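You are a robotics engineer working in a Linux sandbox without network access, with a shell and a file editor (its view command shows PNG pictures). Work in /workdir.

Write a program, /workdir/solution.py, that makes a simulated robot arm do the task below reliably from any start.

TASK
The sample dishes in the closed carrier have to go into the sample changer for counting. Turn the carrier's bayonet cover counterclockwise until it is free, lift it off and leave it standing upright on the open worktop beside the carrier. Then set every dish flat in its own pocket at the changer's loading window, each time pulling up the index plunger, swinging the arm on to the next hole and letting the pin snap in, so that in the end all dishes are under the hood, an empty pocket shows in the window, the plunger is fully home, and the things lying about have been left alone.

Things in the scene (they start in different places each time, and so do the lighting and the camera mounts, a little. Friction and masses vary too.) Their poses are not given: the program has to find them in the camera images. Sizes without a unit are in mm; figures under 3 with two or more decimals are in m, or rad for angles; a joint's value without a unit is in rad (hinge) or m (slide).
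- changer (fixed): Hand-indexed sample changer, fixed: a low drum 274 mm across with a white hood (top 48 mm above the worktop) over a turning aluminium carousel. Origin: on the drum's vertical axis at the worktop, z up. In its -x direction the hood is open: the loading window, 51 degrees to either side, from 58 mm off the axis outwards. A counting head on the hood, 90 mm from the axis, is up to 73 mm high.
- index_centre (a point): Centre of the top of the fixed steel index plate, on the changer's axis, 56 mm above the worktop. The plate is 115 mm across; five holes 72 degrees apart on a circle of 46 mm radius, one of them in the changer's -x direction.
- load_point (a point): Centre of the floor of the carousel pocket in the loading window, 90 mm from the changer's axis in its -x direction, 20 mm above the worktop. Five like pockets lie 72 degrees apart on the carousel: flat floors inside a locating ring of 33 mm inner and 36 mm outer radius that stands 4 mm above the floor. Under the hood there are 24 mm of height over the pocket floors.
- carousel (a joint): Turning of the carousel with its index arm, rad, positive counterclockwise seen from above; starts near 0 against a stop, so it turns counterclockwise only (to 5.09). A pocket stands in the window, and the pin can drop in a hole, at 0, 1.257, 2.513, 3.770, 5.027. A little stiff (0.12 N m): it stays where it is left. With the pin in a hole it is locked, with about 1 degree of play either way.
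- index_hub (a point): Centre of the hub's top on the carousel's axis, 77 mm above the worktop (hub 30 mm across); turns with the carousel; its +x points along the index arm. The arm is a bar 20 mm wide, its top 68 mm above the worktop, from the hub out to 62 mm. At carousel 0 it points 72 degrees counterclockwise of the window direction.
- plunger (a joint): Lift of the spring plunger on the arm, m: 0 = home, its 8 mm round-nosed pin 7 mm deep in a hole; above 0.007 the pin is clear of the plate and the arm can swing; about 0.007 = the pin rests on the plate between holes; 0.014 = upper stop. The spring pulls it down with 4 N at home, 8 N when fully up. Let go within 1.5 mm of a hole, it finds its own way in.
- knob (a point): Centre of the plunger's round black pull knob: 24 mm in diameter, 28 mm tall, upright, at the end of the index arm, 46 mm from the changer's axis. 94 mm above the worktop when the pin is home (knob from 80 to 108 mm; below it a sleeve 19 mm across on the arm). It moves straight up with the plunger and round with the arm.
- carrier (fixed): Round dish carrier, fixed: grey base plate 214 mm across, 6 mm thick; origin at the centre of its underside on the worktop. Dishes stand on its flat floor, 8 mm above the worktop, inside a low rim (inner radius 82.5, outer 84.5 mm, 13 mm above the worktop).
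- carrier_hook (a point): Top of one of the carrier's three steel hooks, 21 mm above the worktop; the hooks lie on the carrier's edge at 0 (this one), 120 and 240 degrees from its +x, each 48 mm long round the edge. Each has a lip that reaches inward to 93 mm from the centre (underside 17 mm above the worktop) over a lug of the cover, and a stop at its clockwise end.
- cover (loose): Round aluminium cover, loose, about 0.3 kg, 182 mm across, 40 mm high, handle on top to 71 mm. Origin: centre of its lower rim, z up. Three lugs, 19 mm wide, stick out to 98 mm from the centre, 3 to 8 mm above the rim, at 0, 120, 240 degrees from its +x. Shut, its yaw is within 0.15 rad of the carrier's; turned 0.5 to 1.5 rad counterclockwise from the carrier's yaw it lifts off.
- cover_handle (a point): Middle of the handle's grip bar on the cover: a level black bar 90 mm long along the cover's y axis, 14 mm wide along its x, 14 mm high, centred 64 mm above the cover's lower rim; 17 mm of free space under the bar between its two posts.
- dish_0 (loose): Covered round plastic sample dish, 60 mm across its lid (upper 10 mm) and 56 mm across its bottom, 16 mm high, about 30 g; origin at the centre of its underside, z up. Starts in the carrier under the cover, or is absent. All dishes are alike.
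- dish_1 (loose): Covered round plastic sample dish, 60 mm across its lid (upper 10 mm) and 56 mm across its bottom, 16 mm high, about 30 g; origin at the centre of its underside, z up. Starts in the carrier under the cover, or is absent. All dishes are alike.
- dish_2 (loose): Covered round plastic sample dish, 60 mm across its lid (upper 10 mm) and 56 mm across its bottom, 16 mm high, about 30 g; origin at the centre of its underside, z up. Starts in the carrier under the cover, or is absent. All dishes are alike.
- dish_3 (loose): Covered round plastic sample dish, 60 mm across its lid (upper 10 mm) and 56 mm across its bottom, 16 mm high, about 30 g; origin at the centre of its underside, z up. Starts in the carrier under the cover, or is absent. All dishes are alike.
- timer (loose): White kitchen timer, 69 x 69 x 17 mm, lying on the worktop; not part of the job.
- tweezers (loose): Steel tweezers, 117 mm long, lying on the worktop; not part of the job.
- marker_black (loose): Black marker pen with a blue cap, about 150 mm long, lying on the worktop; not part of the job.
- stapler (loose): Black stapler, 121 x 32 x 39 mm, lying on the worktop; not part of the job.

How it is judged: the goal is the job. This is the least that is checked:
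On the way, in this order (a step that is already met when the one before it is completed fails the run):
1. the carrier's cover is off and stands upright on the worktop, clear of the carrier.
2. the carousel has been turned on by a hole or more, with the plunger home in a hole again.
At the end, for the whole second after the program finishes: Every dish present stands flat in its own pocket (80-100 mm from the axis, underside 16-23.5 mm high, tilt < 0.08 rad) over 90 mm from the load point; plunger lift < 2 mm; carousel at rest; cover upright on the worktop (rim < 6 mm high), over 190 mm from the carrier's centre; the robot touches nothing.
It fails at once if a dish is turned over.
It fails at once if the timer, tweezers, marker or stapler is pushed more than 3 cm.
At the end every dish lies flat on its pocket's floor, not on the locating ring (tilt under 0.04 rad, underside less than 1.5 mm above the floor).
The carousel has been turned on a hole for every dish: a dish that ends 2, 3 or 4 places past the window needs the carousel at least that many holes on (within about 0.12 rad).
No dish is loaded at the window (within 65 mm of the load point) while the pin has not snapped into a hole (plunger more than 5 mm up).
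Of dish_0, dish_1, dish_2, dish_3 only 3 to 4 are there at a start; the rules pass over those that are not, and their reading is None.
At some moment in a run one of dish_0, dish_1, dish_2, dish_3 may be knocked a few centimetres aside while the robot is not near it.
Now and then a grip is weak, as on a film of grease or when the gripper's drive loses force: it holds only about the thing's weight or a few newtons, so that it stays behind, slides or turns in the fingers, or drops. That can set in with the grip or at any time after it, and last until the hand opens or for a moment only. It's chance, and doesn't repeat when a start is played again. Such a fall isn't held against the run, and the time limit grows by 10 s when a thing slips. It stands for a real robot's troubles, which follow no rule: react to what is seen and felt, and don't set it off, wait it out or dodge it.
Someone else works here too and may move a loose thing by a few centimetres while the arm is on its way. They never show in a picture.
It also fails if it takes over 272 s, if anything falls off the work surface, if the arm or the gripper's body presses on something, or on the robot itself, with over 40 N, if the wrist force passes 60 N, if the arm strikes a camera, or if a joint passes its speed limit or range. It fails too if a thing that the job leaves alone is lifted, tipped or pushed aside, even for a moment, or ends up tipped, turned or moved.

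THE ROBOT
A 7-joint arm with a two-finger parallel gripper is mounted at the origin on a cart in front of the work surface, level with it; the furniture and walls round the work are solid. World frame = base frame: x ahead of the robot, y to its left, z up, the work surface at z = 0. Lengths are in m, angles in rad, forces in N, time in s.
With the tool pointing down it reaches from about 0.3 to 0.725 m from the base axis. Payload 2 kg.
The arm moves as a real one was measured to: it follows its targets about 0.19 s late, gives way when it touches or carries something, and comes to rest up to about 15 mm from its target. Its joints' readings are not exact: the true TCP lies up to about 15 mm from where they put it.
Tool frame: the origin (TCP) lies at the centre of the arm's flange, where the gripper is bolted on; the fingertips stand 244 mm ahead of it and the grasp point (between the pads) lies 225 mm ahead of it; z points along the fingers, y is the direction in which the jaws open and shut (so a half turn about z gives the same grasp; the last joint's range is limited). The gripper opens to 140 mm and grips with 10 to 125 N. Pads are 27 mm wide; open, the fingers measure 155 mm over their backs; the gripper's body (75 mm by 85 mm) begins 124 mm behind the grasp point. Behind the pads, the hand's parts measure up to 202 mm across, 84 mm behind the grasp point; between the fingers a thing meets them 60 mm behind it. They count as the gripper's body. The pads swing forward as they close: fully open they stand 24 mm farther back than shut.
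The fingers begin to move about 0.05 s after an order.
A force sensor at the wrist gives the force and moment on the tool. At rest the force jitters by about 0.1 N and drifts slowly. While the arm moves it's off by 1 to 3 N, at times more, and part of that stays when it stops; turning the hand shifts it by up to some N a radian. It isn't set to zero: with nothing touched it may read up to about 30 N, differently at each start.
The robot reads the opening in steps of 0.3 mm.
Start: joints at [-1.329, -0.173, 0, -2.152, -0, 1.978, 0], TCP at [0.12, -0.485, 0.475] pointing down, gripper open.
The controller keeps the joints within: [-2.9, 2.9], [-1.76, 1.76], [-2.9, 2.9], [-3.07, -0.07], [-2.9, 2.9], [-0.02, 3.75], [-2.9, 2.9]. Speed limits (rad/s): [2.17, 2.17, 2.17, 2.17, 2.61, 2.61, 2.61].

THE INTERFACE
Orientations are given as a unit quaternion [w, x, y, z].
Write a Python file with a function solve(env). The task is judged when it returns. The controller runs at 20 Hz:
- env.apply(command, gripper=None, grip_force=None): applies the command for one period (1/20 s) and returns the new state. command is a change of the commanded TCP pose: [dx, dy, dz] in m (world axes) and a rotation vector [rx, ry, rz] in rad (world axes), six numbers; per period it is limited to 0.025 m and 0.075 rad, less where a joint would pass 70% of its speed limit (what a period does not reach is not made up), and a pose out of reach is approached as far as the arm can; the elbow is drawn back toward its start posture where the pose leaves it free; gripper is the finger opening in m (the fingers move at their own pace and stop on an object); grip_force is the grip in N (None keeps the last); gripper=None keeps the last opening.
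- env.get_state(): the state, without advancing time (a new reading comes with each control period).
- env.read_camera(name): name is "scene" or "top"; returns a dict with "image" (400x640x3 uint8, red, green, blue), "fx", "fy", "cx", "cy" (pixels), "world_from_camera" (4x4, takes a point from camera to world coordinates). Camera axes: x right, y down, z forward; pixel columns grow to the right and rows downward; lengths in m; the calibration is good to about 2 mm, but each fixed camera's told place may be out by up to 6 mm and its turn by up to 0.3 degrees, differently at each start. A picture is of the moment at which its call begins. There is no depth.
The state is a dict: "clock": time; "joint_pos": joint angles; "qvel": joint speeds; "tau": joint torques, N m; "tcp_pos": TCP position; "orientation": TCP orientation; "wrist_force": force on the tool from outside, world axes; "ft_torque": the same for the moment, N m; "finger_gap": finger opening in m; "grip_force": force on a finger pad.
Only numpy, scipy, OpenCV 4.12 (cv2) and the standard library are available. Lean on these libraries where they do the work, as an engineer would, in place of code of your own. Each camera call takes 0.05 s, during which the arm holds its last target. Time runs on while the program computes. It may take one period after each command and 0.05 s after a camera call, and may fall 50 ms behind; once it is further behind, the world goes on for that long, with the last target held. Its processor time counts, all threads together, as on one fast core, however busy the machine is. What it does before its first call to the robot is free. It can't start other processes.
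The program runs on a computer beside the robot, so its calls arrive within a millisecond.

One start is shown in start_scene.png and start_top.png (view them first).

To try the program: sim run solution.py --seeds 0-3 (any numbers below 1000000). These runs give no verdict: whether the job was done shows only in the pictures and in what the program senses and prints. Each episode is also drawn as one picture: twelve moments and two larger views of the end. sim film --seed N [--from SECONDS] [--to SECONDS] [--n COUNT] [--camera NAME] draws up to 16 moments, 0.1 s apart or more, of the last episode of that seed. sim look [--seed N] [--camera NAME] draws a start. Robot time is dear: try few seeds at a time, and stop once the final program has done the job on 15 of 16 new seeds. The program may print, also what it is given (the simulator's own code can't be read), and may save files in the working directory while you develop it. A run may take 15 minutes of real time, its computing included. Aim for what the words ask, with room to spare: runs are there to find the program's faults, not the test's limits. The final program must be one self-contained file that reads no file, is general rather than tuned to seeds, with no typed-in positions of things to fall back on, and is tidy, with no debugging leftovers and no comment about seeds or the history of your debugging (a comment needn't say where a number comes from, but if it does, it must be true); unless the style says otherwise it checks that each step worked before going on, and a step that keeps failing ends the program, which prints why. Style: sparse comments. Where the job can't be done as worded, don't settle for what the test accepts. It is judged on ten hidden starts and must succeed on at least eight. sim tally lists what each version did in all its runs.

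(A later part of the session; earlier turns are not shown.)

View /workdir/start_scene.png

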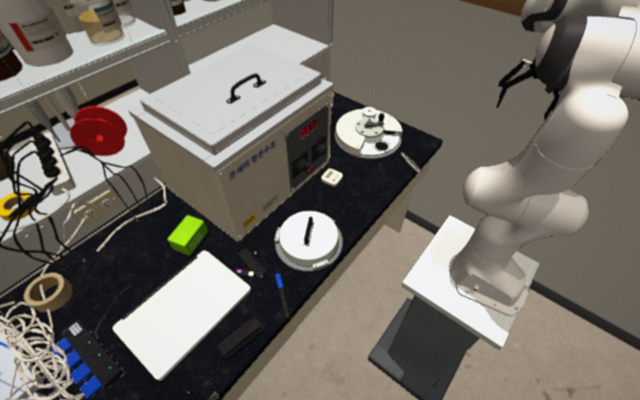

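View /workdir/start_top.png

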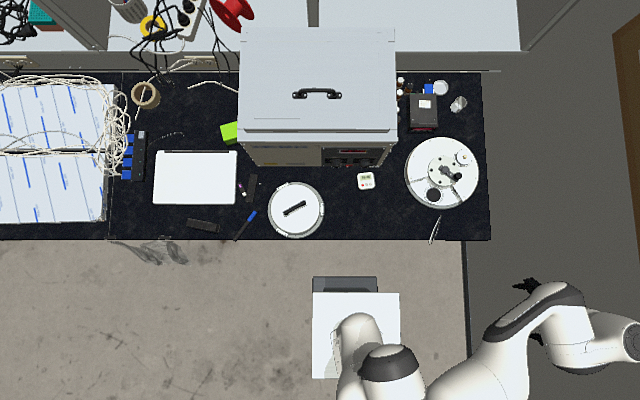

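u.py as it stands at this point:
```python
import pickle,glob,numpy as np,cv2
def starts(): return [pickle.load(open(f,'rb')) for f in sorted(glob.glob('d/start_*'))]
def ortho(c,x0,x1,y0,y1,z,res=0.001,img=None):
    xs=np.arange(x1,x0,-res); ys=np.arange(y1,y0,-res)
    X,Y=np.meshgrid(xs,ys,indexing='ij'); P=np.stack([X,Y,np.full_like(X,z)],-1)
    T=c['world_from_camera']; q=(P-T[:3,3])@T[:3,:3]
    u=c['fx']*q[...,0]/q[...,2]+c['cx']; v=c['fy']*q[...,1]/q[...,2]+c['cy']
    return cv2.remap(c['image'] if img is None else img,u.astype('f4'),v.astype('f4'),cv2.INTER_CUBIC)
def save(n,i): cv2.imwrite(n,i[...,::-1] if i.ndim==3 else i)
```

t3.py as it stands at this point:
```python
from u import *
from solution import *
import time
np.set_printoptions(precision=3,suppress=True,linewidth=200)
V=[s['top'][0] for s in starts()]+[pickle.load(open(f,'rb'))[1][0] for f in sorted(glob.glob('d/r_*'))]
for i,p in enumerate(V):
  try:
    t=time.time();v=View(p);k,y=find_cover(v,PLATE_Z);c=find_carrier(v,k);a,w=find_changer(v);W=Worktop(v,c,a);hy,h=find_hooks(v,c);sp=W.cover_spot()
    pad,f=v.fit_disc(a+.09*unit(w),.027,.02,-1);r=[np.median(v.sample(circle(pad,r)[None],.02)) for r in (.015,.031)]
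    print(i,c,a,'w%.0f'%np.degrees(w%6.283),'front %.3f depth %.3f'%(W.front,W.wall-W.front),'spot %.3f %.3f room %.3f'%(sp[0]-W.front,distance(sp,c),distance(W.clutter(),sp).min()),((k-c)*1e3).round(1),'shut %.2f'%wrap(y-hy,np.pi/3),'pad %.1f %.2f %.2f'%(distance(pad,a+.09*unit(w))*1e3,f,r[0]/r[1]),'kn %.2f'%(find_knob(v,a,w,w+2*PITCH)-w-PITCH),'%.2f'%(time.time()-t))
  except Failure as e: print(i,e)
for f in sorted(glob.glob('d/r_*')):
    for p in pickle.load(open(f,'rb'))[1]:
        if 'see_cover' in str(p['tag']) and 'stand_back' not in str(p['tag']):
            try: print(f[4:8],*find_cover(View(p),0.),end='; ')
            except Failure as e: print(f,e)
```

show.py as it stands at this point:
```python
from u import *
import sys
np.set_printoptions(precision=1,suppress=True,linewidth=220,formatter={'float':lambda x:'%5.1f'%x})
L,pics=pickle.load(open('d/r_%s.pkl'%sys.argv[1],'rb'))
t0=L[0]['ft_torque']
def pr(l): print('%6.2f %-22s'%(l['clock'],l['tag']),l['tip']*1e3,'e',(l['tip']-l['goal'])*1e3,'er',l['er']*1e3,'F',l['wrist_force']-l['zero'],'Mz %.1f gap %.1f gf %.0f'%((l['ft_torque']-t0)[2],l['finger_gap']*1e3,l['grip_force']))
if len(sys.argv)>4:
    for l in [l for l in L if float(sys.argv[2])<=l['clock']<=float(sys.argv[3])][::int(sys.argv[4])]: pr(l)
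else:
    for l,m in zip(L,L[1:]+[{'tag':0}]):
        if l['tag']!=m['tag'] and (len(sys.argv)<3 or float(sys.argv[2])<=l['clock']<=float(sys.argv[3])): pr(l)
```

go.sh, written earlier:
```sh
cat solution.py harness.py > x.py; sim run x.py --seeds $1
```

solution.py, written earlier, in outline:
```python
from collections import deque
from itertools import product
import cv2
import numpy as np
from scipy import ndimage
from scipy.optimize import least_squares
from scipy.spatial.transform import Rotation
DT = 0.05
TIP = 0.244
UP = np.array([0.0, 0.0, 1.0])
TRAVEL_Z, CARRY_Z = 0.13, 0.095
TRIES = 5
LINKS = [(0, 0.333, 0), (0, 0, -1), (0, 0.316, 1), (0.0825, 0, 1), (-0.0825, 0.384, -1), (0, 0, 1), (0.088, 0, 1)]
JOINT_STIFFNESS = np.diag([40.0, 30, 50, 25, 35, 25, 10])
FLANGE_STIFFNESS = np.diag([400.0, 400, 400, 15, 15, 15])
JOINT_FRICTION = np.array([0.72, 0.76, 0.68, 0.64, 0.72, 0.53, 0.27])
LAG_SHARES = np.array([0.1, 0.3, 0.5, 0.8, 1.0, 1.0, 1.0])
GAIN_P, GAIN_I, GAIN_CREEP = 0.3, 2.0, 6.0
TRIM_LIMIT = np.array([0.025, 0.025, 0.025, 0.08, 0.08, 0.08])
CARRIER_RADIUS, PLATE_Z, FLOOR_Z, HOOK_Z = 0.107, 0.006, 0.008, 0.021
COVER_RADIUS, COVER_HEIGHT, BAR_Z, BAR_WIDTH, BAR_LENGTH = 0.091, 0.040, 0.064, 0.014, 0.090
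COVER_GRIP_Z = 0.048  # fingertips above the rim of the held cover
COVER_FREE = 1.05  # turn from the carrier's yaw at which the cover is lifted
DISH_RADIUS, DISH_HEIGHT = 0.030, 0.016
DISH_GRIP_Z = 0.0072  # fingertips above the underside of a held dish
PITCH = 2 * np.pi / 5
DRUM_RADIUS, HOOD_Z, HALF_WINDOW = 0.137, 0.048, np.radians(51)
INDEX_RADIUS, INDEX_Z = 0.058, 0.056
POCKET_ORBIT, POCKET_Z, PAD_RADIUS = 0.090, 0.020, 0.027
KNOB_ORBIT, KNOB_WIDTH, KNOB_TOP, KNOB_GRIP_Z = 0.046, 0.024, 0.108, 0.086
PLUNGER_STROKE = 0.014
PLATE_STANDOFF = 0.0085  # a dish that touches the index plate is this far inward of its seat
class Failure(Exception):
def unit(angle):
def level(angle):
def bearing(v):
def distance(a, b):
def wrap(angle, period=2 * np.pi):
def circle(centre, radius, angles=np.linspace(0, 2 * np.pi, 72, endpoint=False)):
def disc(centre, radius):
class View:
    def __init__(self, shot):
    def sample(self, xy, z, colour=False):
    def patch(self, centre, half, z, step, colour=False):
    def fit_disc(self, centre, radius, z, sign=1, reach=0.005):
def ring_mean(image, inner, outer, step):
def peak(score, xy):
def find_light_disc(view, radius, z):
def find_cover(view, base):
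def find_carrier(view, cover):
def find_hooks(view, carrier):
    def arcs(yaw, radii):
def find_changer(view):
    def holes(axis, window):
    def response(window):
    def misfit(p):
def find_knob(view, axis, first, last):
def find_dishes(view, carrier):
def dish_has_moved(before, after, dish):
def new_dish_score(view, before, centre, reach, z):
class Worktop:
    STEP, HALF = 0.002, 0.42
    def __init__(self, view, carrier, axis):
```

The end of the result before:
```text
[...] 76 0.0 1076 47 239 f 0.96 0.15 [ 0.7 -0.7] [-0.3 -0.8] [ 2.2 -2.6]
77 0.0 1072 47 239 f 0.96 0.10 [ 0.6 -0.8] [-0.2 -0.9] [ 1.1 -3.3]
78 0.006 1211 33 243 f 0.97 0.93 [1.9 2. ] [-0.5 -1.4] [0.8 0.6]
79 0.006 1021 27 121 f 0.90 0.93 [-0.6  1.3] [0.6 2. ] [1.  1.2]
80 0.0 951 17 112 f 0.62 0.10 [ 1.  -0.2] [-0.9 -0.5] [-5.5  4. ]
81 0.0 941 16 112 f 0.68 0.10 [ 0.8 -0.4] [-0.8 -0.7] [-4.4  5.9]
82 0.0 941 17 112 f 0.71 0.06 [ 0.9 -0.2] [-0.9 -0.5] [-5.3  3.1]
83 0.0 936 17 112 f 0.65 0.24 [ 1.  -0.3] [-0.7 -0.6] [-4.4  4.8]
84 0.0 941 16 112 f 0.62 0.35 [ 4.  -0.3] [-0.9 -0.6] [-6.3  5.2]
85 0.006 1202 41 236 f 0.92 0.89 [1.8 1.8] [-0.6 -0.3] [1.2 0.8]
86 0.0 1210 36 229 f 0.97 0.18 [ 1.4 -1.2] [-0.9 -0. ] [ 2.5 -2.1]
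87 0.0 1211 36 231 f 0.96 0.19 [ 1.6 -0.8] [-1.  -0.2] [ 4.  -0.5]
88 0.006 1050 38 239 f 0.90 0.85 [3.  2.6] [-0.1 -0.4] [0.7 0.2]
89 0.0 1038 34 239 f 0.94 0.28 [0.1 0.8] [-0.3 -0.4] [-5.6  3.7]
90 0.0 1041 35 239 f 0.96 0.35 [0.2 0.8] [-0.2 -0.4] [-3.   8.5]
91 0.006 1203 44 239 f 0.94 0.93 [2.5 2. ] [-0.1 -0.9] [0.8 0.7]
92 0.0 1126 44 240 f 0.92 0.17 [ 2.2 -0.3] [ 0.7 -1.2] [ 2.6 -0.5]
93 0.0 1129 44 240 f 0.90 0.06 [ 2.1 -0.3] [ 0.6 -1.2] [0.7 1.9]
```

```bash
cd /workdir && cat > t11.py <<'E'
from u import *
import solution as S
from solution import *
got=[]
op=S.peak
def pk(score,xy):
    p=op(score,xy); got.append(np.where(distance(xy,p)>0.04,score,0).max()/score.max()); return p
S.peak=pk
V=[(s['top'][0],PLATE_Z) for s in starts()]
for f in sorted(glob.glob('d/r_*')):
    P=pickle.load(open(f,'rb'))[1]; V.append((P[0],PLATE_Z))
    V+=[(p,0.) for p in P if 'see_cover' in str(p['tag']) and 'stand_back' not in str(p['tag'])]
R=[]
for p,base in V:
    v=View(p);got.clear()
    find_light_disc(v,COVER_RADIUS-.0015,base+COVER_HEIGHT);find_light_disc(v,CARRIER_RADIUS,PLATE_Z);find_light_disc(v,DRUM_RADIUS,.035)
    R.append([base]+got)
R=np.array(R);np.set_printoptions(precision=2,suppress=True,linewidth=200)
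print(np.sort(R[R[:,0]>0,1])[-12:]);print(np.sort(R[R[:,0]>0,2])[-12:]);print(np.sort(R[R[:,0]>0,3])[-12:]);print(np.sort(R[R[:,0]==0,1])[-12:])
E
python3 t11.py
```

```text
[0.55 0.55 0.55 0.55 0.55 0.55 0.55 0.56 0.58 0.58 0.58 0.64]
[0.4  0.41 0.41 0.41 0.41 0.41 0.42 0.42 0.42 0.44 0.44 0.48]
[0.29 0.29 0.29 0.29 0.29 0.29 0.29 0.29 0.3  0.31 0.32 0.32]
[0.39 0.4  0.41 0.41 0.41 0.42 0.48 0.48 0.49 0.49 0.49 0.53]
```

```bash
cd /workdir && python3 t3.py | grep -c "not" ; sh go.sh 20; sh go.sh 23
```

```text
0
seed 20: ran (143.92 s, 0.37 s of it while the program computed)
  peaks (forces smoothed over 0.04 s; joint_speed as a share of its limit): {'wrist_N': 14.41, 'joint_speed': 0.75}
  printed:
    87 s, loading a dish: the dish does not sit on the pocket's floor
    Done: 3 dishes loaded in 142 s
    log 8508
seed 20 drawn, picture: /workdir/pics/film_73_20.png
1 run
seed 23: ran (153.7 s, 0.4 s of it while the program computed)
  peaks (forces smoothed over 0.04 s; joint_speed as a share of its limit): {'wrist_N': 17.43, 'joint_speed': 0.8}; upsets: ['dish_3 knocked at 32.9 s']
  printed:
    76 s, loading a dish: no firm grip on the dish
    Done: 4 dishes loaded in 152 s
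    log 2554
seed 23 drawn, picture: /workdir/pics/film_74_23.png
1 run
```

View /workdir/pics/film_73_20.png

```bash
cd /workdir && cat show.py pv.py sm.py; python3 show.py 8508 70 105 6; python3 show.py 2554 68 78 4
```

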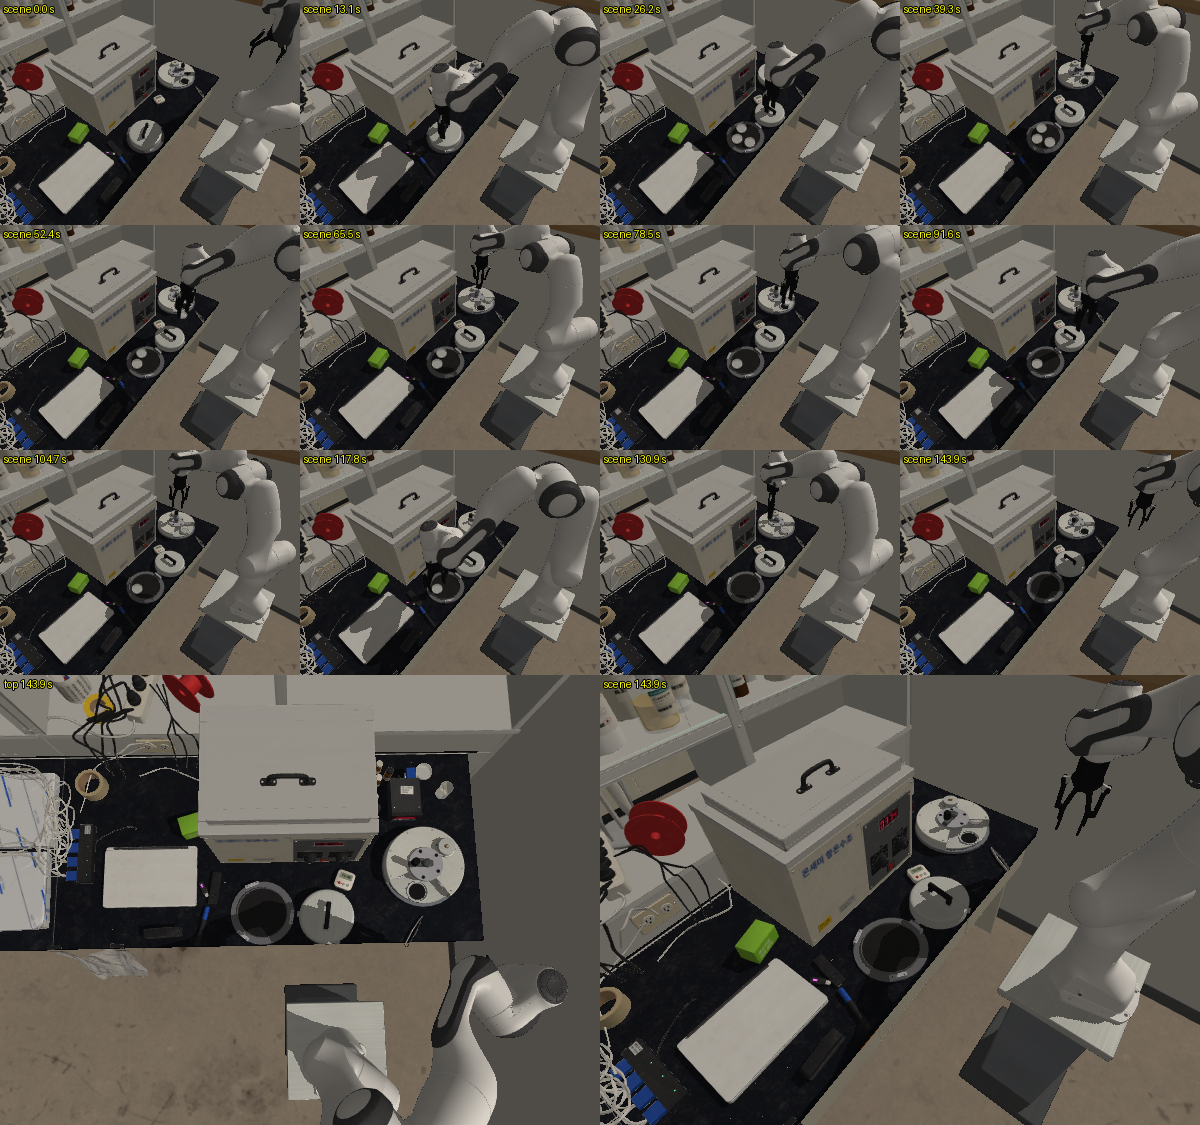

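```text
from u import *
import sys
np.set_printoptions(precision=1,suppress=True,linewidth=220,formatter={'float':lambda x:'%5.1f'%x})
L,pics=pickle.load(open('d/r_%s.pkl'%sys.argv[1],'rb'))
t0=L[0]['ft_torque']
def pr(l): print('%6.2f %-22s'%(l['clock'],l['tag']),l['tip']*1e3,'e',(l['tip']-l['goal'])*1e3,'er',l['er']*1e3,'F',l['wrist_force']-l['zero'],'Mz %.1f gap %.1f gf %.0f'%((l['ft_torque']-t0)[2],l['finger_gap']*1e3,l['grip_force']))
if len(sys.argv)>4:
    for l in [l for l in L if float(sys.argv[2])<=l['clock']<=float(sys.argv[3])][::int(sys.argv[4])]: pr(l)
else:
    for l,m in zip(L,L[1:]+[{'tag':0}]):
        if l['tag']!=m['tag'] and (len(sys.argv)<3 or float(sys.argv[2])<=l['clock']<=float(sys.argv[3])): pr(l)
from u import *
import sys
L,pics=pickle.load(open('d/r_%s.pkl'%sys.argv[1],'rb'))
idx=eval(sys.argv[2]) if len(sys.argv)>2 else range(len(pics))
o=[]
for i in idx:
    p=pics[i];im=ortho(p,0.3,0.75,-0.48,0.4,0.03,0.0014).copy();cv2.putText(im,'%d %.1f %s'%(i,p['clock'],p['tag'][:1]),(3,14),0,.5,(255,255,0),1);o.append(im)
while len(o)%3:o.append(o[0]*0)
save('a.png',np.vstack([np.hstack(o[i:i+3]) for i in range(0,len(o),3)]))
from u import *
import sys
from solution import *
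np.set_printoptions(precision=1,suppress=True,linewidth=250)
for k in sys.argv[1:]:
  L,pics=pickle.load(open('d/r_%s.pkl'%k,'rb'))
  Q=np.array([l['joint_pos'] for l in L]);mz=[abs(l['ft_torque'][2]-L[0]['ft_torque'][2]) for l in L if l['tag'].startswith('turn_cover')]
  ends=[l for l,m in zip(L,L[1:]) if l['tag']!=m['tag']]
  z=[l['tip'][2]*1e3 for l in ends if l['tag'].startswith('place') and l['tag'].endswith('probe')]
  c=find_carrier(View(pics[0]));a,w=find_changer(View(pics[0]));W=Worktop(View(pics[0]),c);v=View(pics[-2]);cv=find_cover(v,c-[0,.25],.2,0)[0]
  cl=distance(W.clutter(),cv).min();tm=cv2.absdiff(pics[0]['image'],pics[-2]['image']).max(-1)
  print(k,'q7 %.2f %.2f Mz %.1f'%(Q[:,6].min(),Q[:,6].max(),max(mz)),'seat z',np.array(z),'cover: from carrier %.0f edge %.0f clutter %.0f'%(distance(cv,c)*1e3,(cv[0]-W.front)*1e3,cl*1e3),'left',len(find_dishes(v,c)))
 70.04 stand_back:595/move    [428.6 -71.4 131.2] e [ 33.8 -34.3  -1.2] er [ -5.5 -23.1  -4.7] F [ -0.5   2.5   0.6] Mz 0.1 gap 55.9 gf 0
 70.34 stand_back:595/move    [384.7 -13.9 130.8] e [ 21.0 -20.0  -1.5] er [  1.0 -12.7  -3.6] F [ -1.5   1.4   0.9] Mz 0.2 gap 55.9 gf 0
 70.79 pick:876/move          [355.2  15.4 132.3] e [ -0.3  -3.1   0.1] er [  4.8  -4.8   0.2] F [  0.3  -0.4  -0.9] Mz 0.1 gap 55.9 gf 0
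 71.09 pick:876/move          [357.7  22.7 131.7] e [-15.3 -18.1   1.8] er [  3.0  -4.5  36.4] F [ -1.1  -1.4  -0.5] Mz 0.1 gap 81.8 gf 0
 71.39 pick:876/move          [381.8  55.1 131.1] e [-28.8 -33.8   6.4] er [  4.1   3.9  73.7] F [ -0.8  -1.6  -1.4] Mz 0.2 gap 81.8 gf 0
 71.69 pick:876/move          [422.3 107.6 127.4] e [-32.5 -38.0   8.7] er [  7.0   6.3  80.9] F [ -0.3  -1.3  -2.0] Mz 0.2 gap 81.8 gf 0
 71.99 pick:876/move          [464.8 162.5 120.3] e [-25.1 -28.0   6.4] er [  4.3   2.6  60.5] F [ -0.2  -1.1  -1.4] Mz 0.2 gap 81.8 gf 0
 72.29 pick:876/move          [495.8 199.8 112.7] e [ -7.4  -7.6   0.5] er [ -2.9   1.2  23.7] F [  0.7  -0.9  -1.2] Mz 0.2 gap 81.8 gf 0
 72.64 pick:881/lower         [502.5 206.1 108.0] e [ -0.7  -1.3  13.1] er [  1.6  -5.2   7.1] F [ -0.2  -1.3   0.8] Mz 0.3 gap 81.8 gf 0
 72.94 pick:881/lower         [502.7 205.4  84.1] e [ -0.4  -2.1  25.2] er [  2.3  -3.1   3.4] F [ -1.2  -1.2   0.1] Mz 0.2 gap 81.8 gf 0
 73.24 pick:881/lower         [501.2 205.2  46.1] e [ -2.0  -2.2   9.4] er [  2.9  -8.8   3.0] F [ -2.5  -1.2  -0.4] Mz 0.2 gap 81.8 gf 0
 73.54 pick:883/settle        [501.2 205.6  35.6] e [ -1.9  -1.8  -0.5] er [  2.2  -9.5   2.5] F [ -1.0  -0.9   0.5] Mz 0.2 gap 81.8 gf 0
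 73.84 pick:884/lower         [502.8 206.8  35.8] e [ -0.4  -0.6  -0.1] er [  2.8  -3.6  -0.0] F [ -0.1   0.1  -0.0] Mz 0.2 gap 81.8 gf 0
 74.14 pick:884/lower         [503.8 206.5  35.2] e [  0.7  -0.9   6.7] er [  3.5   0.4   1.1] F [ -0.3  -0.3   0.2] Mz 0.2 gap 81.8 gf 0
 74.44 pick:884/lower         [503.0 206.6  25.7] e [ -0.1  -0.8   8.0] er [  2.5   1.1   1.4] F [ -0.1   0.3   0.2] Mz 0.2 gap 81.8 gf 0
 74.74 pick:886/settle        [503.1 206.6  15.8] e [ -0.0  -0.9   0.9] er [  2.8  -0.8   2.3] F [ -0.2   0.3  -0.7] Mz 0.2 gap 81.8 gf 0
 75.04 pick:887/close         [503.3 207.2  15.3] e [  0.1  -0.3   0.4] er [  2.1  -0.2   2.7] F [  0.1  -0.2   0.4] Mz 0.2 gap 72.0 gf 0
 75.34 pick:887/close         [503.8 207.6  15.8] e [  0.7   0.2   0.9] er [  0.4   1.5   1.4] F [ -0.1  -0.0   1.5] Mz 0.2 gap 56.9 gf 30
 75.64 pick:893/rise          [503.8 207.6  15.8] e [  0.6   0.1  -1.6] er [  0.3   1.3   1.3] F [ -0.0   0.2  -1.5] Mz 0.2 gap 56.9 gf 30
 75.94 pick:893/rise          [504.3 207.5  21.0] e [  1.2   0.1 -27.8] er [ -0.1   1.2   0.7] F [  0.5  -0.0  -4.6] Mz 0.2 gap 56.9 gf 30
 76.24 pick:893/rise          [506.2 208.4  61.6] e [  3.1   0.9 -25.9] er [  1.2   1.1   1.1] F [ -1.1   1.6  -3.3] Mz 0.2 gap 56.2 gf 34
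 76.54 place:903/move         [504.3 207.1  94.9] e [  1.7   2.1  -2.2] er [ -0.6   7.9   2.1] F [ -0.2   0.6  -0.3] Mz 0.2 gap 56.2 gf 34
 76.84 place:903/move         [503.2 194.9  94.7] e [  8.9  25.4  -2.5] er [  0.5   0.3  10.9] F [  0.4   0.6  -0.7] Mz 0.2 gap 56.2 gf 34
 77.14 place:903/move         [493.7 144.4  93.0] e [ 12.4  47.0  -4.1] er [  4.8  -9.9  20.1] F [ -0.4   3.4  -2.8] Mz 0.2 gap 56.2 gf 34
 77.44 place:903/move         [481.1  57.8  94.9] e [  9.3  56.7  -2.2] er [  0.1  -8.0  31.2] F [ -3.2   0.1  -0.4] Mz 0.3 gap 56.2 gf 34
 77.74 place:903/move         [470.8 -44.0  96.1] e [ -0.7  58.7  -1.0] er [ -1.6  -3.4  33.9] F [ -0.1  -0.9   1.9] Mz 0.3 gap 56.2 gf 34
 78.04 place:903/move         [470.8 -143.0  99.1] e [ -9.2  53.0   2.0] er [  1.5   9.3  29.2] F [ -2.1  -0.3   0.4] Mz 0.3 gap 56.2 gf 34
 78.34 place:903/move         [480.1 -226.6  99.3] e [-11.2  36.1   2.2] er [  4.0   8.4  21.6] F [ -0.4  -2.0  -0.4] Mz 0.3 gap 56.2 gf 34
 78.64 place:903/move         [491.6 -278.8  97.3] e [ -5.9  12.5   0.2] er [  6.1   4.4   8.9] F [ -0.6  -0.9  -0.3] Mz 0.3 gap 56.2 gf 34
 78.94 place:905/lower        [497.4 -293.3  94.0] e [ -0.2  -1.4   9.0] er [  4.9   2.0   0.7] F [  0.4   0.1   0.0] Mz 0.3 gap 56.2 gf 34
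 79.24 place:905/lower        [498.0 -290.2  75.2] e [  0.4   1.7  20.8] er [ -0.2   0.4  -2.1] F [  1.2  -0.4  -0.3] Mz 0.3 gap 56.2 gf 34
 79.54 place:909/lower        [495.9 -291.1  44.4] e [ -2.1   0.9   2.3] er [  0.4  -6.1  -1.5] F [  0.4  -0.1   0.6] Mz 0.3 gap 56.2 gf 34
 79.84 place:909/lower        [499.6 -290.6  40.7] e [ -9.0   4.3   2.9] er [ -3.0  -3.6  -3.5] F [ -0.2  -1.4   0.8] Mz 0.3 gap 56.2 gf 34
 80.14 place:910/settle       [509.0 -293.7  38.5] e [ -1.2   1.6   1.3] er [ -0.9   1.1  -4.6] F [ -0.1  -0.2   0.6] Mz 0.3 gap 56.2 gf 34
 80.44 place:910/settle       [510.4 -294.1  35.6] e [  0.2   1.2  -1.6] er [ -4.0  -0.2  -1.3] F [ -0.5  -0.6   1.1] Mz 0.3 gap 56.2 gf 34
 80.74 place:910/settle       [509.9 -294.8  35.5] e [ -0.3   0.5  -1.7] er [ -2.8  -1.4  -0.3] F [ -0.2  -0.4   0.9] Mz 0.3 gap 56.2 gf 34
 81.04 place:910/settle       [510.3 -294.9  36.6] e [  0.2   0.4  -0.6] er [ -1.4  -0.4  -0.3] F [ -0.1  -0.4   0.6] Mz 0.3 gap 56.2 gf 34
 81.34 place:912/probe        [510.5 -295.5  36.7] e [  0.3  -0.2   3.2] er [ -0.3   0.3  -0.2] F [  0.2  -0.5   0.2] Mz 0.3 gap 56.2 gf 34
 81.64 place:912/probe        [511.0 -295.6  33.8] e [  0.8  -0.3   4.9] er [ -0.1   1.7  -0.3] F [ -0.3  -0.2  -0.0] Mz 0.3 gap 56.2 gf 34
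 81.94 place:920/move         [510.9 -295.6  30.9] e [  0.2  -0.1  -1.8] er [ -0.4   2.2  -0.4] F [  0.1  -0.1   0.2] Mz 0.3 gap 56.2 gf 35
 82.24 place:905/lower        [512.5 -296.0  33.5] e [  3.8  -1.1  -6.3] er [  3.0   4.6  -0.6] F [ -0.1  -0.2  -0.1] Mz 0.3 gap 56.2 gf 34
 82.54 place:905/lower        [508.0 -296.2  42.6] e [ 10.0  -4.2  -8.2] er [  2.0   2.5  -0.9] F [  0.4  -0.7  -0.7] Mz 0.3 gap 56.2 gf 34
 82.84 feel_index_plate:927/settle [500.4 -293.5  51.5] e [  2.8  -1.6   0.2] er [  2.2   5.0   0.2] F [ -0.2  -0.4   0.4] Mz 0.3 gap 56.2 gf 34
 83.14 feel_index_plate:929/probe [498.3 -291.5  51.2] e [ -1.2   1.0  -0.0] er [  0.3   2.6  -1.1] F [  0.0   0.3   0.4] Mz 0.3 gap 56.2 gf 34
 83.44 feel_index_plate:929/probe [500.1 -291.8  52.1] e [ -5.2   2.2   0.9] er [  0.7   2.0   0.2] F [ -0.2   0.0   0.2] Mz 0.3 gap 56.2 gf 34
 83.74 feel_index_plate:929/probe [506.8 -293.6  52.2] e [ -4.3   1.9   0.9] er [ -0.0   2.0   0.1] F [ -0.1   0.3  -0.1] Mz 0.3 gap 56.2 gf 34
 84.04 feel_index_plate:929/probe [513.3 -295.4  51.1] e [ -3.6   1.7  -0.2] er [ -0.8   0.9  -0.8] F [  0.0   1.5   0.2] Mz 0.2 gap 56.2 gf 34
 84.34 feel_index_plate:929/probe [517.0 -297.0  51.1] e [ -5.7   1.7  -0.1] er [ -2.1  -4.0   0.8] F [ -1.3   0.6   0.6] Mz 0.3 gap 56.2 gf 34
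 84.64 feel_index_plate:933/move [516.8 -297.3  50.3] e [  3.6  -1.1  -0.6] er [ -3.2  -9.2  -1.0] F [  3.7  -1.4  -1.5] Mz 0.3 gap 56.2 gf 34
 84.94 place:909/lower        [511.6 -297.1  48.9] e [  2.6  -2.1   1.4] er [ -2.0  -4.2   3.3] F [  0.1   0.3   0.2] Mz 0.3 gap 56.2 gf 34
 85.24 place:909/lower        [509.2 -294.1  43.9] e [  0.1   0.9   6.7] er [ -1.0  -0.3   1.5] F [ -0.8   0.7   0.4] Mz 0.3 gap 56.2 gf 34
 85.54 place:910/settle       [507.9 -294.7  37.0] e [ -1.2   0.3  -0.2] er [ -1.5  -1.9   3.0] F [ -1.0   0.3   0.1] Mz 0.3 gap 56.2 gf 34
 85.84 place:910/settle       [508.4 -294.1  36.8] e [ -0.7   0.9  -0.4] er [ -1.2  -1.8   0.8] F [ -0.6   0.7   0.2] Mz 0.3 gap 56.2 gf 34
 86.14 place:910/settle       [508.3 -294.7  37.0] e [ -0.8   0.3  -0.3] er [ -1.2  -1.4   1.9] F [ -0.7   0.4   0.7] Mz 0.3 gap 56.2 gf 34
 86.44 place:912/probe        [509.8 -294.6  37.1] e [  0.7   0.4   3.6] er [  0.3   1.7  -0.0] F [  0.5   0.2  -0.2] Mz 0.3 gap 56.2 gf 34
 86.74 place:912/probe        [509.5 -295.7  32.8] e [  0.4  -0.6   3.8] er [  0.4   1.2   1.6] F [ -0.0  -0.1  -0.7] Mz 0.3 gap 56.2 gf 34
 87.04 place:920/move         [510.3 -295.7  31.1] e [  0.8  -0.4  -3.5] er [  1.2   2.3   0.6] F [  1.2   0.1  -4.1] Mz 0.3 gap 56.2 gf 34
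 87.34 let_go:580/wait        [511.9 -296.3  33.4] e [  1.1  -0.2   1.6] er [  3.3   5.4  -1.1] F [  1.5  -0.2  -3.7] Mz 0.3 gap 56.2 gf 34
 87.64 let_go:582/probe       [511.6 -296.5  31.0] e [  0.8  -0.4   3.7] er [  1.5   2.7  -0.6] F [ -0.0  -0.3   1.8] Mz 0.3 gap 56.2 gf 35
 87.94 let_go:584/open        [511.5 -296.4  30.8] e [ -0.0  -0.0  -0.0] er [  1.2   2.6  -0.4] F [ -0.8   0.1   6.2] Mz 0.3 gap 56.2 gf 35
 88.24 let_go:585/rise        [512.9 -296.6  30.3] e [  1.4  -0.1 -10.2] er [  1.3   3.3  -1.3] F [  0.6  -0.2  -0.9] Mz 0.3 gap 72.4 gf 0
 88.54 let_go:585/rise        [514.0 -296.5  51.1] e [  2.5  -0.1 -30.6] er [  0.1   2.5  -2.2] F [ -0.9   1.0  -1.6] Mz 0.3 gap 72.4 gf 0
 88.84 let_go:585/rise        [514.9 -296.7 100.2] e [  3.4  -0.2 -22.7] er [  0.5   5.2  -2.2] F [ -0.5   1.4   1.6] Mz 0.3 gap 72.4 gf 0
 89.14 stand_back:595/move    [514.2 -296.2 132.7] e [  3.7  -2.0   0.0] er [  2.8  10.0  -1.8] F [  0.3   0.5   0.3] Mz 0.3 gap 72.4 gf 0
 89.44 stand_back:595/move    [510.8 -286.4 130.7] e [ 15.8 -23.1  -2.0] er [ -1.3   2.3  -0.2] F [  1.0  -2.0  -0.9] Mz 0.3 gap 72.4 gf 0
 89.74 stand_back:595/move    [492.1 -243.5 130.2] e [ 27.4 -41.1  -2.3] er [ -7.7  -7.4  -0.3] F [  0.1  -0.6  -1.6] Mz 0.3 gap 72.4 gf 0
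 90.04 stand_back:595/move    [459.2 -172.2 131.4] e [ 32.3 -45.9  -1.1] er [ -4.9 -11.9  -5.2] F [ -0.3  -1.0  -2.3] Mz 0.3 gap 72.4 gf 0
 90.34 stand_back:595/move    [418.8 -92.4 131.7] e [ 28.2 -39.1  -0.7] er [ -6.0 -14.4  -6.6] F [ -0.8  -0.0  -1.8] Mz 0.3 gap 72.4 gf 0
 90.64 stand_back:595/move    [385.2 -26.3 131.6] e [ 20.6 -25.3  -0.7] er [  0.3  -3.3  -6.5] F [  0.3  -0.3  -1.2] Mz 0.3 gap 72.4 gf 0
 90.94 stand_back:595/move    [361.4  11.0 132.6] e [  6.2  -6.9   0.3] er [ -0.7  -0.8  -3.8] F [ -0.9   1.4  -0.2] Mz 0.3 gap 72.4 gf 0
 91.34 pick:876/move          [357.2  12.2 132.7] e [ -7.2  13.2   0.4] er [  2.0   2.4   3.5] F [  1.7  -1.0  -1.2] Mz 0.3 gap 81.8 gf 0
 91.64 pick:876/move          [370.9 -17.0 135.0] e [-19.1  36.1   2.6] er [  1.2   6.6   5.8] F [  0.1  -0.0   0.0] Mz 0.3 gap 81.8 gf 0
 91.94 pick:876/move          [400.0 -78.9 137.1] e [-25.5  46.9   4.6] er [  0.5  12.1   8.6] F [  1.4  -1.9   0.3] Mz 0.3 gap 81.8 gf 0
 92.24 pick:876/move          [436.4 -154.1 137.8] e [-26.3  47.6   5.3] er [ -0.0  13.8  10.0] F [ -0.4  -0.5   0.0] Mz 0.3 gap 81.8 gf 0
 92.54 pick:876/move          [471.4 -228.0 136.0] e [-21.0  34.4   3.3] er [  7.6  11.7   8.3] F [  1.8  -3.2  -1.1] Mz 0.3 gap 81.8 gf 0
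 92.84 pick:876/move          [497.2 -278.5 134.0] e [-10.4  14.8   1.4] er [  6.6   6.2   6.6] F [  0.9  -1.5  -1.5] Mz 0.3 gap 81.8 gf 0
 93.14 pick:881/lower         [509.5 -296.1 131.4] e [  0.9  -0.7   6.0] er [  5.8   4.2   3.5] F [  0.1   0.8  -0.8] Mz 0.3 gap 81.8 gf 0
 93.44 pick:881/lower         [508.9 -295.2 117.9] e [  0.3   0.2  24.1] er [  1.3  -0.3   1.7] F [  0.0   1.5  -1.2] Mz 0.3 gap 81.8 gf 0
 93.74 pick:881/lower         [508.4 -294.7  79.9] e [ -0.3   0.7  20.0] er [  1.0  -1.4   1.2] F [ -0.8   1.8  -1.8] Mz 0.3 gap 81.8 gf 0
 94.04 pick:883/settle        [507.7 -294.9  51.5] e [ -0.9   0.5   2.8] er [  0.1  -4.9   1.3] F [ -1.5   1.7  -1.4] Mz 0.3 gap 81.8 gf 0
 94.34 pick:884/lower         [508.8 -295.2  49.3] e [  0.1   0.2   2.3] er [ -0.3  -2.1   1.6] F [  0.5   0.5  -0.2] Mz 0.3 gap 81.8 gf 0
 94.64 pick:884/lower         [508.8 -295.1  45.6] e [  0.1   0.3   8.6] er [  0.1   1.0   2.1] F [  0.4   0.1   0.1] Mz 0.3 gap 81.8 gf 0
 94.94 pick:884/lower         [508.7 -295.0  33.9] e [  0.0   0.4   5.7] er [ -0.2   0.0   1.9] F [  0.9   0.3  -0.7] Mz 0.3 gap 81.8 gf 0
 95.24 pick:886/settle        [508.5 -295.0  27.9] e [ -0.1   0.4   0.5] er [ -1.4  -1.4   2.2] F [  0.6   0.4  -0.3] Mz 0.3 gap 81.8 gf 0
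 95.54 pick:887/close         [509.3 -295.3  28.3] e [  0.6   0.1   0.9] er [ -1.0   1.0   2.2] F [  0.4  -0.4   0.1] Mz 0.2 gap 57.5 gf 17
 95.84 pick:887/close         [509.4 -295.4  28.5] e [  0.7   0.0   1.0] er [ -0.7   1.3   1.3] F [ -0.0  -0.1   1.2] Mz 0.3 gap 56.9 gf 30
 96.14 pick:893/rise          [509.4 -295.6  28.6] e [  0.7  -0.1 -12.7] er [  0.4   1.1  -0.7] F [ -0.5   0.2  -2.0] Mz 0.3 gap 56.9 gf 30
 96.44 pick:893/rise          [510.1 -296.1  48.2] e [  1.5  -0.7 -29.9] er [  0.6   0.2  -3.7] F [  0.3  -0.4  -1.8] Mz 0.3 gap 56.9 gf 30
 96.74 pick:893/rise          [511.3 -296.3  89.2] e [  2.6  -0.9  -8.5] er [  1.7   6.8  -5.3] F [ -0.0  -0.5  -0.0] Mz 0.3 gap 56.9 gf 30
 97.04 place:903/move         [506.4 -296.4  96.5] e [  8.3  -4.3  -1.2] er [  2.4   4.7 -14.3] F [ -0.4   0.2  -0.9] Mz 0.3 gap 56.9 gf 30
 97.34 place:905/lower        [498.5 -291.3  93.0] e [  0.6   0.7   8.4] er [ -3.5  -3.2  -4.7] F [ -1.0   0.8   0.7] Mz 0.3 gap 56.9 gf 30
 97.64 place:905/lower        [496.5 -291.3  75.1] e [ -1.3   0.7  18.6] er [  0.3   2.4  -1.1] F [ -1.3   1.9   0.4] Mz 0.3 gap 56.9 gf 30
 97.94 feel_index_plate:927/settle [495.2 -289.9  49.6] e [ -2.6   2.0  -1.8] er [ -4.1  -7.2  -2.5] F [ -0.6   1.1  -1.7] Mz 0.3 gap 56.9 gf 30
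 98.24 feel_index_plate:927/settle [497.6 -292.1  50.6] e [ -0.2  -0.1  -0.9] er [ -0.0   0.5  -1.2] F [ -0.4   1.3  -0.3] Mz 0.3 gap 56.9 gf 30
 98.54 feel_index_plate:929/probe [499.7 -291.0  51.7] e [ -2.9   2.3   0.3] er [  0.4   3.3  -2.2] F [  0.1  -0.3  -0.6] Mz 0.3 gap 56.9 gf 30
 98.84 feel_index_plate:929/probe [505.3 -293.9  53.2] e [ -3.1   0.9   1.7] er [  3.4   8.3  -0.7] F [ -0.3  -0.2   0.8] Mz 0.3 gap 56.9 gf 30
 99.14 feel_index_plate:929/probe [511.3 -294.8  51.5] e [ -3.0   1.6   0.0] er [  0.6   4.1  -0.7] F [ -0.4  -0.0  -0.2] Mz 0.3 gap 56.9 gf 30
 99.44 feel_index_plate:929/probe [514.6 -296.5  51.3] e [ -5.4   1.5  -0.2] er [ -1.7  -2.7  -0.0] F [ -1.9   0.0   0.6] Mz 0.3 gap 56.9 gf 30
 99.74 feel_index_plate:933/move [514.1 -296.9  50.7] e [  5.6  -2.1  -0.7] er [ -4.1  -6.6   2.4] F [  3.1  -0.4  -0.4] Mz 0.3 gap 56.9 gf 30
100.04 place:909/lower        [508.4 -295.5  49.2] e [  1.9  -1.2   3.5] er [ -2.1  -3.4   4.4] F [  0.3   0.8   0.2] Mz 0.3 gap 56.9 gf 30
100.34 place:910/settle       [506.1 -293.5  42.5] e [ -0.4   0.8   5.1] er [ -0.7  -0.1   3.6] F [  0.4   1.2  -0.8] Mz 0.3 gap 56.9 gf 30
100.64 place:910/settle       [505.6 -293.6  37.0] e [ -0.9   0.7  -0.5] er [ -1.6  -1.5   3.1] F [  0.5   1.0  -0.6] Mz 0.3 gap 56.9 gf 30
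100.94 place:910/settle       [505.8 -293.5  37.0] e [ -0.7   0.8  -0.4] er [ -1.0  -1.6   1.7] F [  0.6   0.6  -0.3] Mz 0.3 gap 56.9 gf 30
101.24 place:912/probe        [505.9 -293.9  37.2] e [ -0.6   0.4   1.2] er [ -0.9  -1.2   1.9] F [ -0.0   0.1  -0.1] Mz 0.3 gap 56.9 gf 30
101.54 place:912/probe        [507.2 -294.4  35.8] e [  0.7  -0.1   4.4] er [  0.7   1.9   1.6] F [  0.7  -0.2  -0.2] Mz 0.3 gap 56.9 gf 30
101.84 place:912/probe        [507.1 -294.6  29.9] e [  0.6  -0.3   2.9] er [  0.1   0.3   1.6] F [  0.6  -0.6  -0.8] Mz 0.3 gap 56.9 gf 30
102.14 place:912/probe        [507.5 -294.8  28.4] e [  1.0  -0.4   6.0] er [  0.7   1.4   1.0] F [ -0.6   0.5   3.1] Mz 0.3 gap 56.9 gf 30
102.44 place:917/rise         [507.5 -294.5  27.2] e [ -0.1   0.3  -3.5] er [  0.5   1.3   0.7] F [  0.2   0.2  -0.3] Mz 0.3 gap 73.9 gf 0
102.74 place:917/rise         [509.8 -295.5  36.2] e [  2.2  -0.7 -25.2] er [  1.2   3.2   0.3] F [  1.0  -1.2  -0.4] Mz 0.3 gap 73.9 gf 0
103.04 place:917/rise         [510.9 -295.6  77.2] e [  3.4  -0.8 -29.3] er [ -0.6   2.8   0.0] F [ -1.1  -0.1  -1.4] Mz 0.3 gap 73.9 gf 0
103.34 place:917/rise         [510.5 -295.0 121.6] e [  2.9  -0.2 -10.5] er [  1.0   7.1  -0.8] F [  0.5  -0.2   0.3] Mz 0.3 gap 73.9 gf 0
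103.64 grip_knob:778/move     [510.7 -295.2 133.3] e [-10.2   6.7   0.6] er [  1.8   7.6 -61.3] F [  0.9   1.0  -0.5] Mz 0.3 gap 55.9 gf 0
103.94 grip_knob:778/move     [530.7 -306.8 136.4] e [-32.2  17.5   3.7] er [  3.2   7.6 -150.8] F [  0.7   1.4  -0.4] Mz 0.3 gap 55.9 gf 0
104.24 grip_knob:778/move     [574.1 -331.8 137.3] e [-33.3  16.3   4.6] er [  4.6   4.4 -150.4] F [  2.4   0.5   0.7] Mz 0.2 gap 55.9 gf 0
104.54 grip_knob:778/move     [612.8 -352.5 133.7] e [-13.4   5.6   0.9] er [  1.7   2.0 -56.2] F [  1.7   1.3  -1.2] Mz 0.2 gap 55.9 gf 0
104.84 grip_knob:779/lower    [627.3 -357.3 127.9] e [  1.1   0.8  14.5] er [ -1.6   5.5  -4.5] F [  0.9   0.5   0.0] Mz 0.1 gap 55.9 gf 0
 68.00 swing_to:803/step      [594.5 -331.8  94.3] e [ -0.5  -0.1   6.3] er [  0.1  -4.3  -1.4] F [  1.9   3.0  -5.6] Mz -0.2 gap 20.9 gf 50
 68.20 swing_to:807/open      [595.5 -332.1  93.8] e [  1.0  -0.4   0.3] er [  0.6  -0.7  -3.8] F [  0.9   3.1  -1.2] Mz -0.0 gap 43.3 gf 0
 68.40 swing_to:808/rise      [597.4 -335.5 103.8] e [  2.9  -3.8   5.3] er [  8.2  11.5  -1.9] F [ -0.6  -0.2   2.2] Mz -0.0 gap 55.9 gf 0
 68.60 swing_to:808/rise      [595.9 -332.8 101.5] e [  1.4  -1.0 -14.0] er [  4.6   4.4   1.9] F [ -0.1  -0.8   0.5] Mz -0.0 gap 55.9 gf 0
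 68.80 swing_to:808/rise      [596.3 -331.8 111.6] e [  1.7  -0.0 -18.9] er [ -0.3   2.7   4.8] F [ -1.7   0.4   1.3] Mz -0.0 gap 55.9 gf 0
 69.00 stand_back:595/move    [596.5 -334.1 130.8] e [  3.3  -4.3  -1.9] er [  4.4   6.1   7.6] F [ -0.5   0.9  -0.1] Mz -0.0 gap 55.9 gf 0
 69.20 stand_back:595/move    [595.9 -329.6 134.5] e [ 13.4 -15.7   1.8] er [  4.3   6.8   3.6] F [  0.1  -0.2  -0.1] Mz -0.0 gap 55.9 gf 0
 69.40 stand_back:595/move    [587.7 -312.6 129.3] e [ 25.5 -28.8  -3.4] er [ -3.4  -1.9   0.9] F [ -0.5  -0.3   0.2] Mz -0.0 gap 55.9 gf 0
 69.60 stand_back:595/move    [571.3 -283.7 128.8] e [ 37.4 -41.8  -3.8] er [ -3.0  -3.0   1.0] F [ -1.2  -1.0  -0.3] Mz -0.0 gap 55.9 gf 0
 69.80 stand_back:595/move    [544.5 -239.7 131.0] e [ 44.2 -47.8  -1.5] er [ -5.4  -4.8   0.4] F [ -1.4   1.6   0.7] Mz -0.0 gap 55.9 gf 0
 70.00 stand_back:595/move    [510.1 -186.5 131.4] e [ 45.7 -48.0  -1.1] er [ -7.7  -8.8  -0.9] F [ -1.5  -1.2  -0.7] Mz -0.0 gap 55.9 gf 0
 70.20 stand_back:595/move    [471.8 -130.6 131.1] e [ 42.7 -44.3  -1.4] er [ -9.0 -13.6  -1.9] F [ -0.7   0.1   0.1] Mz -0.0 gap 55.9 gf 0
 70.40 stand_back:595/move    [434.0 -77.2 131.3] e [ 36.2 -37.4  -1.1] er [ -7.9 -17.1  -2.4] F [ -2.8   1.0   0.4] Mz -0.0 gap 55.9 gf 0
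 70.60 stand_back:595/move    [401.8 -31.9 131.4] e [ 28.5 -28.5  -1.0] er [ -3.7 -12.6  -2.1] F [  1.0  -0.7  -0.7] Mz -0.0 gap 55.9 gf 0
 70.80 stand_back:595/move    [377.6   1.8 130.9] e [ 20.0 -18.0  -1.4] er [  0.4  -2.6  -1.0] F [ -0.3  -0.3   0.2] Mz -0.0 gap 55.9 gf 0
 71.00 stand_back:595/move    [359.4  20.7 131.8] e [  7.2  -7.1  -0.5] er [ -1.5  -3.2   1.6] F [ -1.7  -0.3   0.3] Mz -0.0 gap 55.9 gf 0
 71.35 pick:876/move          [353.6  25.5 132.4] e [ -3.8 -10.1   1.1] er [  3.9   2.7  30.5] F [  0.9  -0.4  -0.2] Mz -0.1 gap 81.8 gf 0
 71.55 pick:876/move          [357.4  38.0 131.4] e [-14.4 -19.2   2.9] er [  0.4   2.2  82.1] F [  0.4   0.1  -0.9] Mz -0.0 gap 81.8 gf 0
 71.75 pick:876/move          [371.1  58.5 130.7] e [-21.6 -30.0   6.2] er [  1.9   8.4 122.2] F [  1.3   0.0   0.2] Mz 0.0 gap 81.8 gf 0
 71.95 pick:876/move          [391.7  88.8 128.3] e [-24.2 -34.4   8.2] er [  2.8  12.3 137.0] F [  1.5   1.7   0.0] Mz 0.1 gap 81.8 gf 0
 72.15 pick:876/move          [414.2 123.9 123.8] e [-22.5 -30.5   7.8] er [  2.2  11.0 126.0] F [  1.6   2.9  -0.8] Mz 0.2 gap 81.8 gf 0
 72.35 pick:876/move          [434.7 155.0 118.6] e [-16.4 -21.1   5.4] er [ -0.6   6.3  93.2] F [  1.5   2.9  -2.2] Mz 0.2 gap 81.8 gf 0
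 72.55 pick:876/move          [449.8 175.4 114.0] e [ -6.5  -8.3   1.8] er [ -2.9   1.0  44.3] F [  0.4   2.1  -0.6] Mz 0.3 gap 81.8 gf 0
 72.80 pick:881/lower         [456.1 184.7 110.1] e [ -0.2   0.9   5.9] er [ -2.4  -2.2  12.2] F [ -0.0  -0.3   0.3] Mz 0.3 gap 81.8 gf 0
 73.00 pick:881/lower         [457.7 183.0 104.0] e [  1.4  -0.8  20.5] er [ -1.2   2.3   9.0] F [ -0.1  -0.5   0.8] Mz 0.3 gap 81.8 gf 0
 73.20 pick:881/lower         [457.6 182.6  84.2] e [  1.3  -1.1  25.2] er [ -1.8   5.0   4.9] F [  0.7  -1.9   0.0] Mz 0.3 gap 81.8 gf 0
 73.40 pick:881/lower         [456.4 182.5  57.8] e [  0.1  -1.3  17.0] er [ -1.1   1.7   5.3] F [  1.1  -1.0   0.1] Mz 0.3 gap 81.8 gf 0
 73.60 pick:883/settle        [456.0 182.7  39.3] e [ -0.3  -1.1   3.1] er [ -1.3  -3.0   4.0] F [  1.0  -0.6  -0.3] Mz 0.3 gap 81.8 gf 0
 73.80 pick:883/settle        [455.2 182.5  35.8] e [ -1.1  -1.2  -0.4] er [ -0.2  -6.4   3.4] F [ -0.1  -0.5   0.1] Mz 0.3 gap 81.8 gf 0
 74.00 pick:884/lower         [457.2 183.7  36.3] e [  1.0  -0.1   0.3] er [ -0.8   0.5   1.5] F [  0.5  -0.0  -0.1] Mz 0.3 gap 81.8 gf 0
 74.20 pick:884/lower         [457.2 183.8  36.1] e [  0.9   0.1   4.1] er [ -0.2   1.0   0.8] F [  0.4  -0.1   0.0] Mz 0.3 gap 81.8 gf 0
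 74.40 pick:884/lower         [456.9 183.6  33.0] e [  0.6  -0.2   8.3] er [ -0.8   2.6   1.1] F [  0.0  -0.4  -0.2] Mz 0.3 gap 81.8 gf 0
 74.60 pick:884/lower         [456.7 183.5  25.5] e [  0.4  -0.3   7.8] er [ -0.7   2.3   1.6] F [  0.7  -0.3  -0.4] Mz 0.3 gap 81.8 gf 0
 74.80 pick:884/lower         [456.8 183.9  18.2] e [  0.5   0.1   3.2] er [ -1.4   0.6   1.6] F [  0.5  -0.1  -0.7] Mz 0.3 gap 81.8 gf 0
 75.00 pick:886/settle        [456.0 183.6  15.2] e [ -0.3  -0.1   0.2] er [ -0.3  -2.2   1.6] F [  0.3   0.1   0.5] Mz 0.3 gap 81.8 gf 0
 75.20 pick:887/close         [456.7 183.9  15.4] e [  0.4   0.2   0.4] er [ -0.3   0.1   1.0] F [ -0.1  -0.1  -0.5] Mz 0.3 gap 67.0 gf 0
 75.40 pick:887/close         [457.6 184.7  15.9] e [  1.3   1.0   0.9] er [ -0.9   3.3  -0.3] F [ -0.5   0.3   0.7] Mz 0.3 gap 56.9 gf 30
 75.60 pick:887/close         [457.5 184.4  15.8] e [  1.2   0.7   0.8] er [ -0.2   3.2  -0.2] F [ -0.3   0.6  -0.4] Mz 0.3 gap 59.1 gf 2
 75.80 let_go:580/wait        [457.5 183.9  15.7] e [  0.1  -0.3  -0.0] er [  0.6   3.2   0.3] F [  0.2   0.5  -0.3] Mz 0.3 gap 59.1 gf 1
 76.00 let_go:582/probe       [457.7 183.8  15.7] e [  0.2  -0.5   1.5] er [  1.1   3.5   0.3] F [ -0.0   0.0  -0.0] Mz 0.3 gap 59.1 gf 1
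 76.20 let_go:582/probe       [457.6 183.8  14.5] e [  0.2  -0.4   6.3] er [  1.5   3.1   0.3] F [ -0.0  -0.9   0.9] Mz 0.3 gap 59.1 gf 1
 76.40 let_go:582/probe       [458.6 184.4  11.3] e [  1.2   0.2   9.1] er [  0.3   4.3   0.7] F [ -5.9  -8.9  38.6] Mz 0.4 gap 60.0 gf 19
 76.60 let_go:585/rise        [457.5 183.2   9.5] e [ -1.1  -1.2  -2.4] er [  2.5  -0.6   2.0] F [ -0.1  -0.2  -0.1] Mz 0.3 gap 76.2 gf 0
 76.80 let_go:585/rise        [460.0 184.5  11.7] e [  1.4   0.0 -14.4] er [  1.1   4.3   1.3] F [  0.6   0.7  -0.3] Mz 0.3 gap 76.2 gf 0
 77.00 let_go:585/rise        [461.3 185.1  24.2] e [  2.7   0.6 -30.5] er [  2.7   2.9   2.7] F [ -0.0   0.2  -0.0] Mz 0.3 gap 76.2 gf 0
 77.20 let_go:585/rise        [462.5 184.6  53.6] e [  3.9   0.2 -35.2] er [  5.1   1.1   4.7] F [  0.5  -1.3   1.7] Mz 0.3 gap 76.2 gf 0
 77.40 let_go:585/rise        [463.0 184.6  90.5] e [  4.4   0.2 -26.9] er [  4.9   4.8   4.9] F [  0.6   0.3   2.1] Mz 0.3 gap 76.2 gf 0
 77.60 let_go:585/rise        [462.1 184.6 120.0] e [  3.5   0.2 -11.6] er [  3.0   8.8   4.6] F [  0.6   1.1   1.1] Mz 0.3 gap 76.2 gf 0
 77.80 stand_back:595/move    [460.9 184.1 132.5] e [  5.3   4.1   0.3] er [  1.2  11.9   4.1] F [ -1.1  -0.2  -1.2] Mz 0.3 gap 76.2 gf 0
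 78.00 stand_back:595/move    [458.8 177.4 131.7] e [ 15.8  15.8  -0.5] er [  2.8   5.8   4.4] F [ -0.9  -0.5  -1.5] Mz 0.3 gap 76.2 gf 0
```

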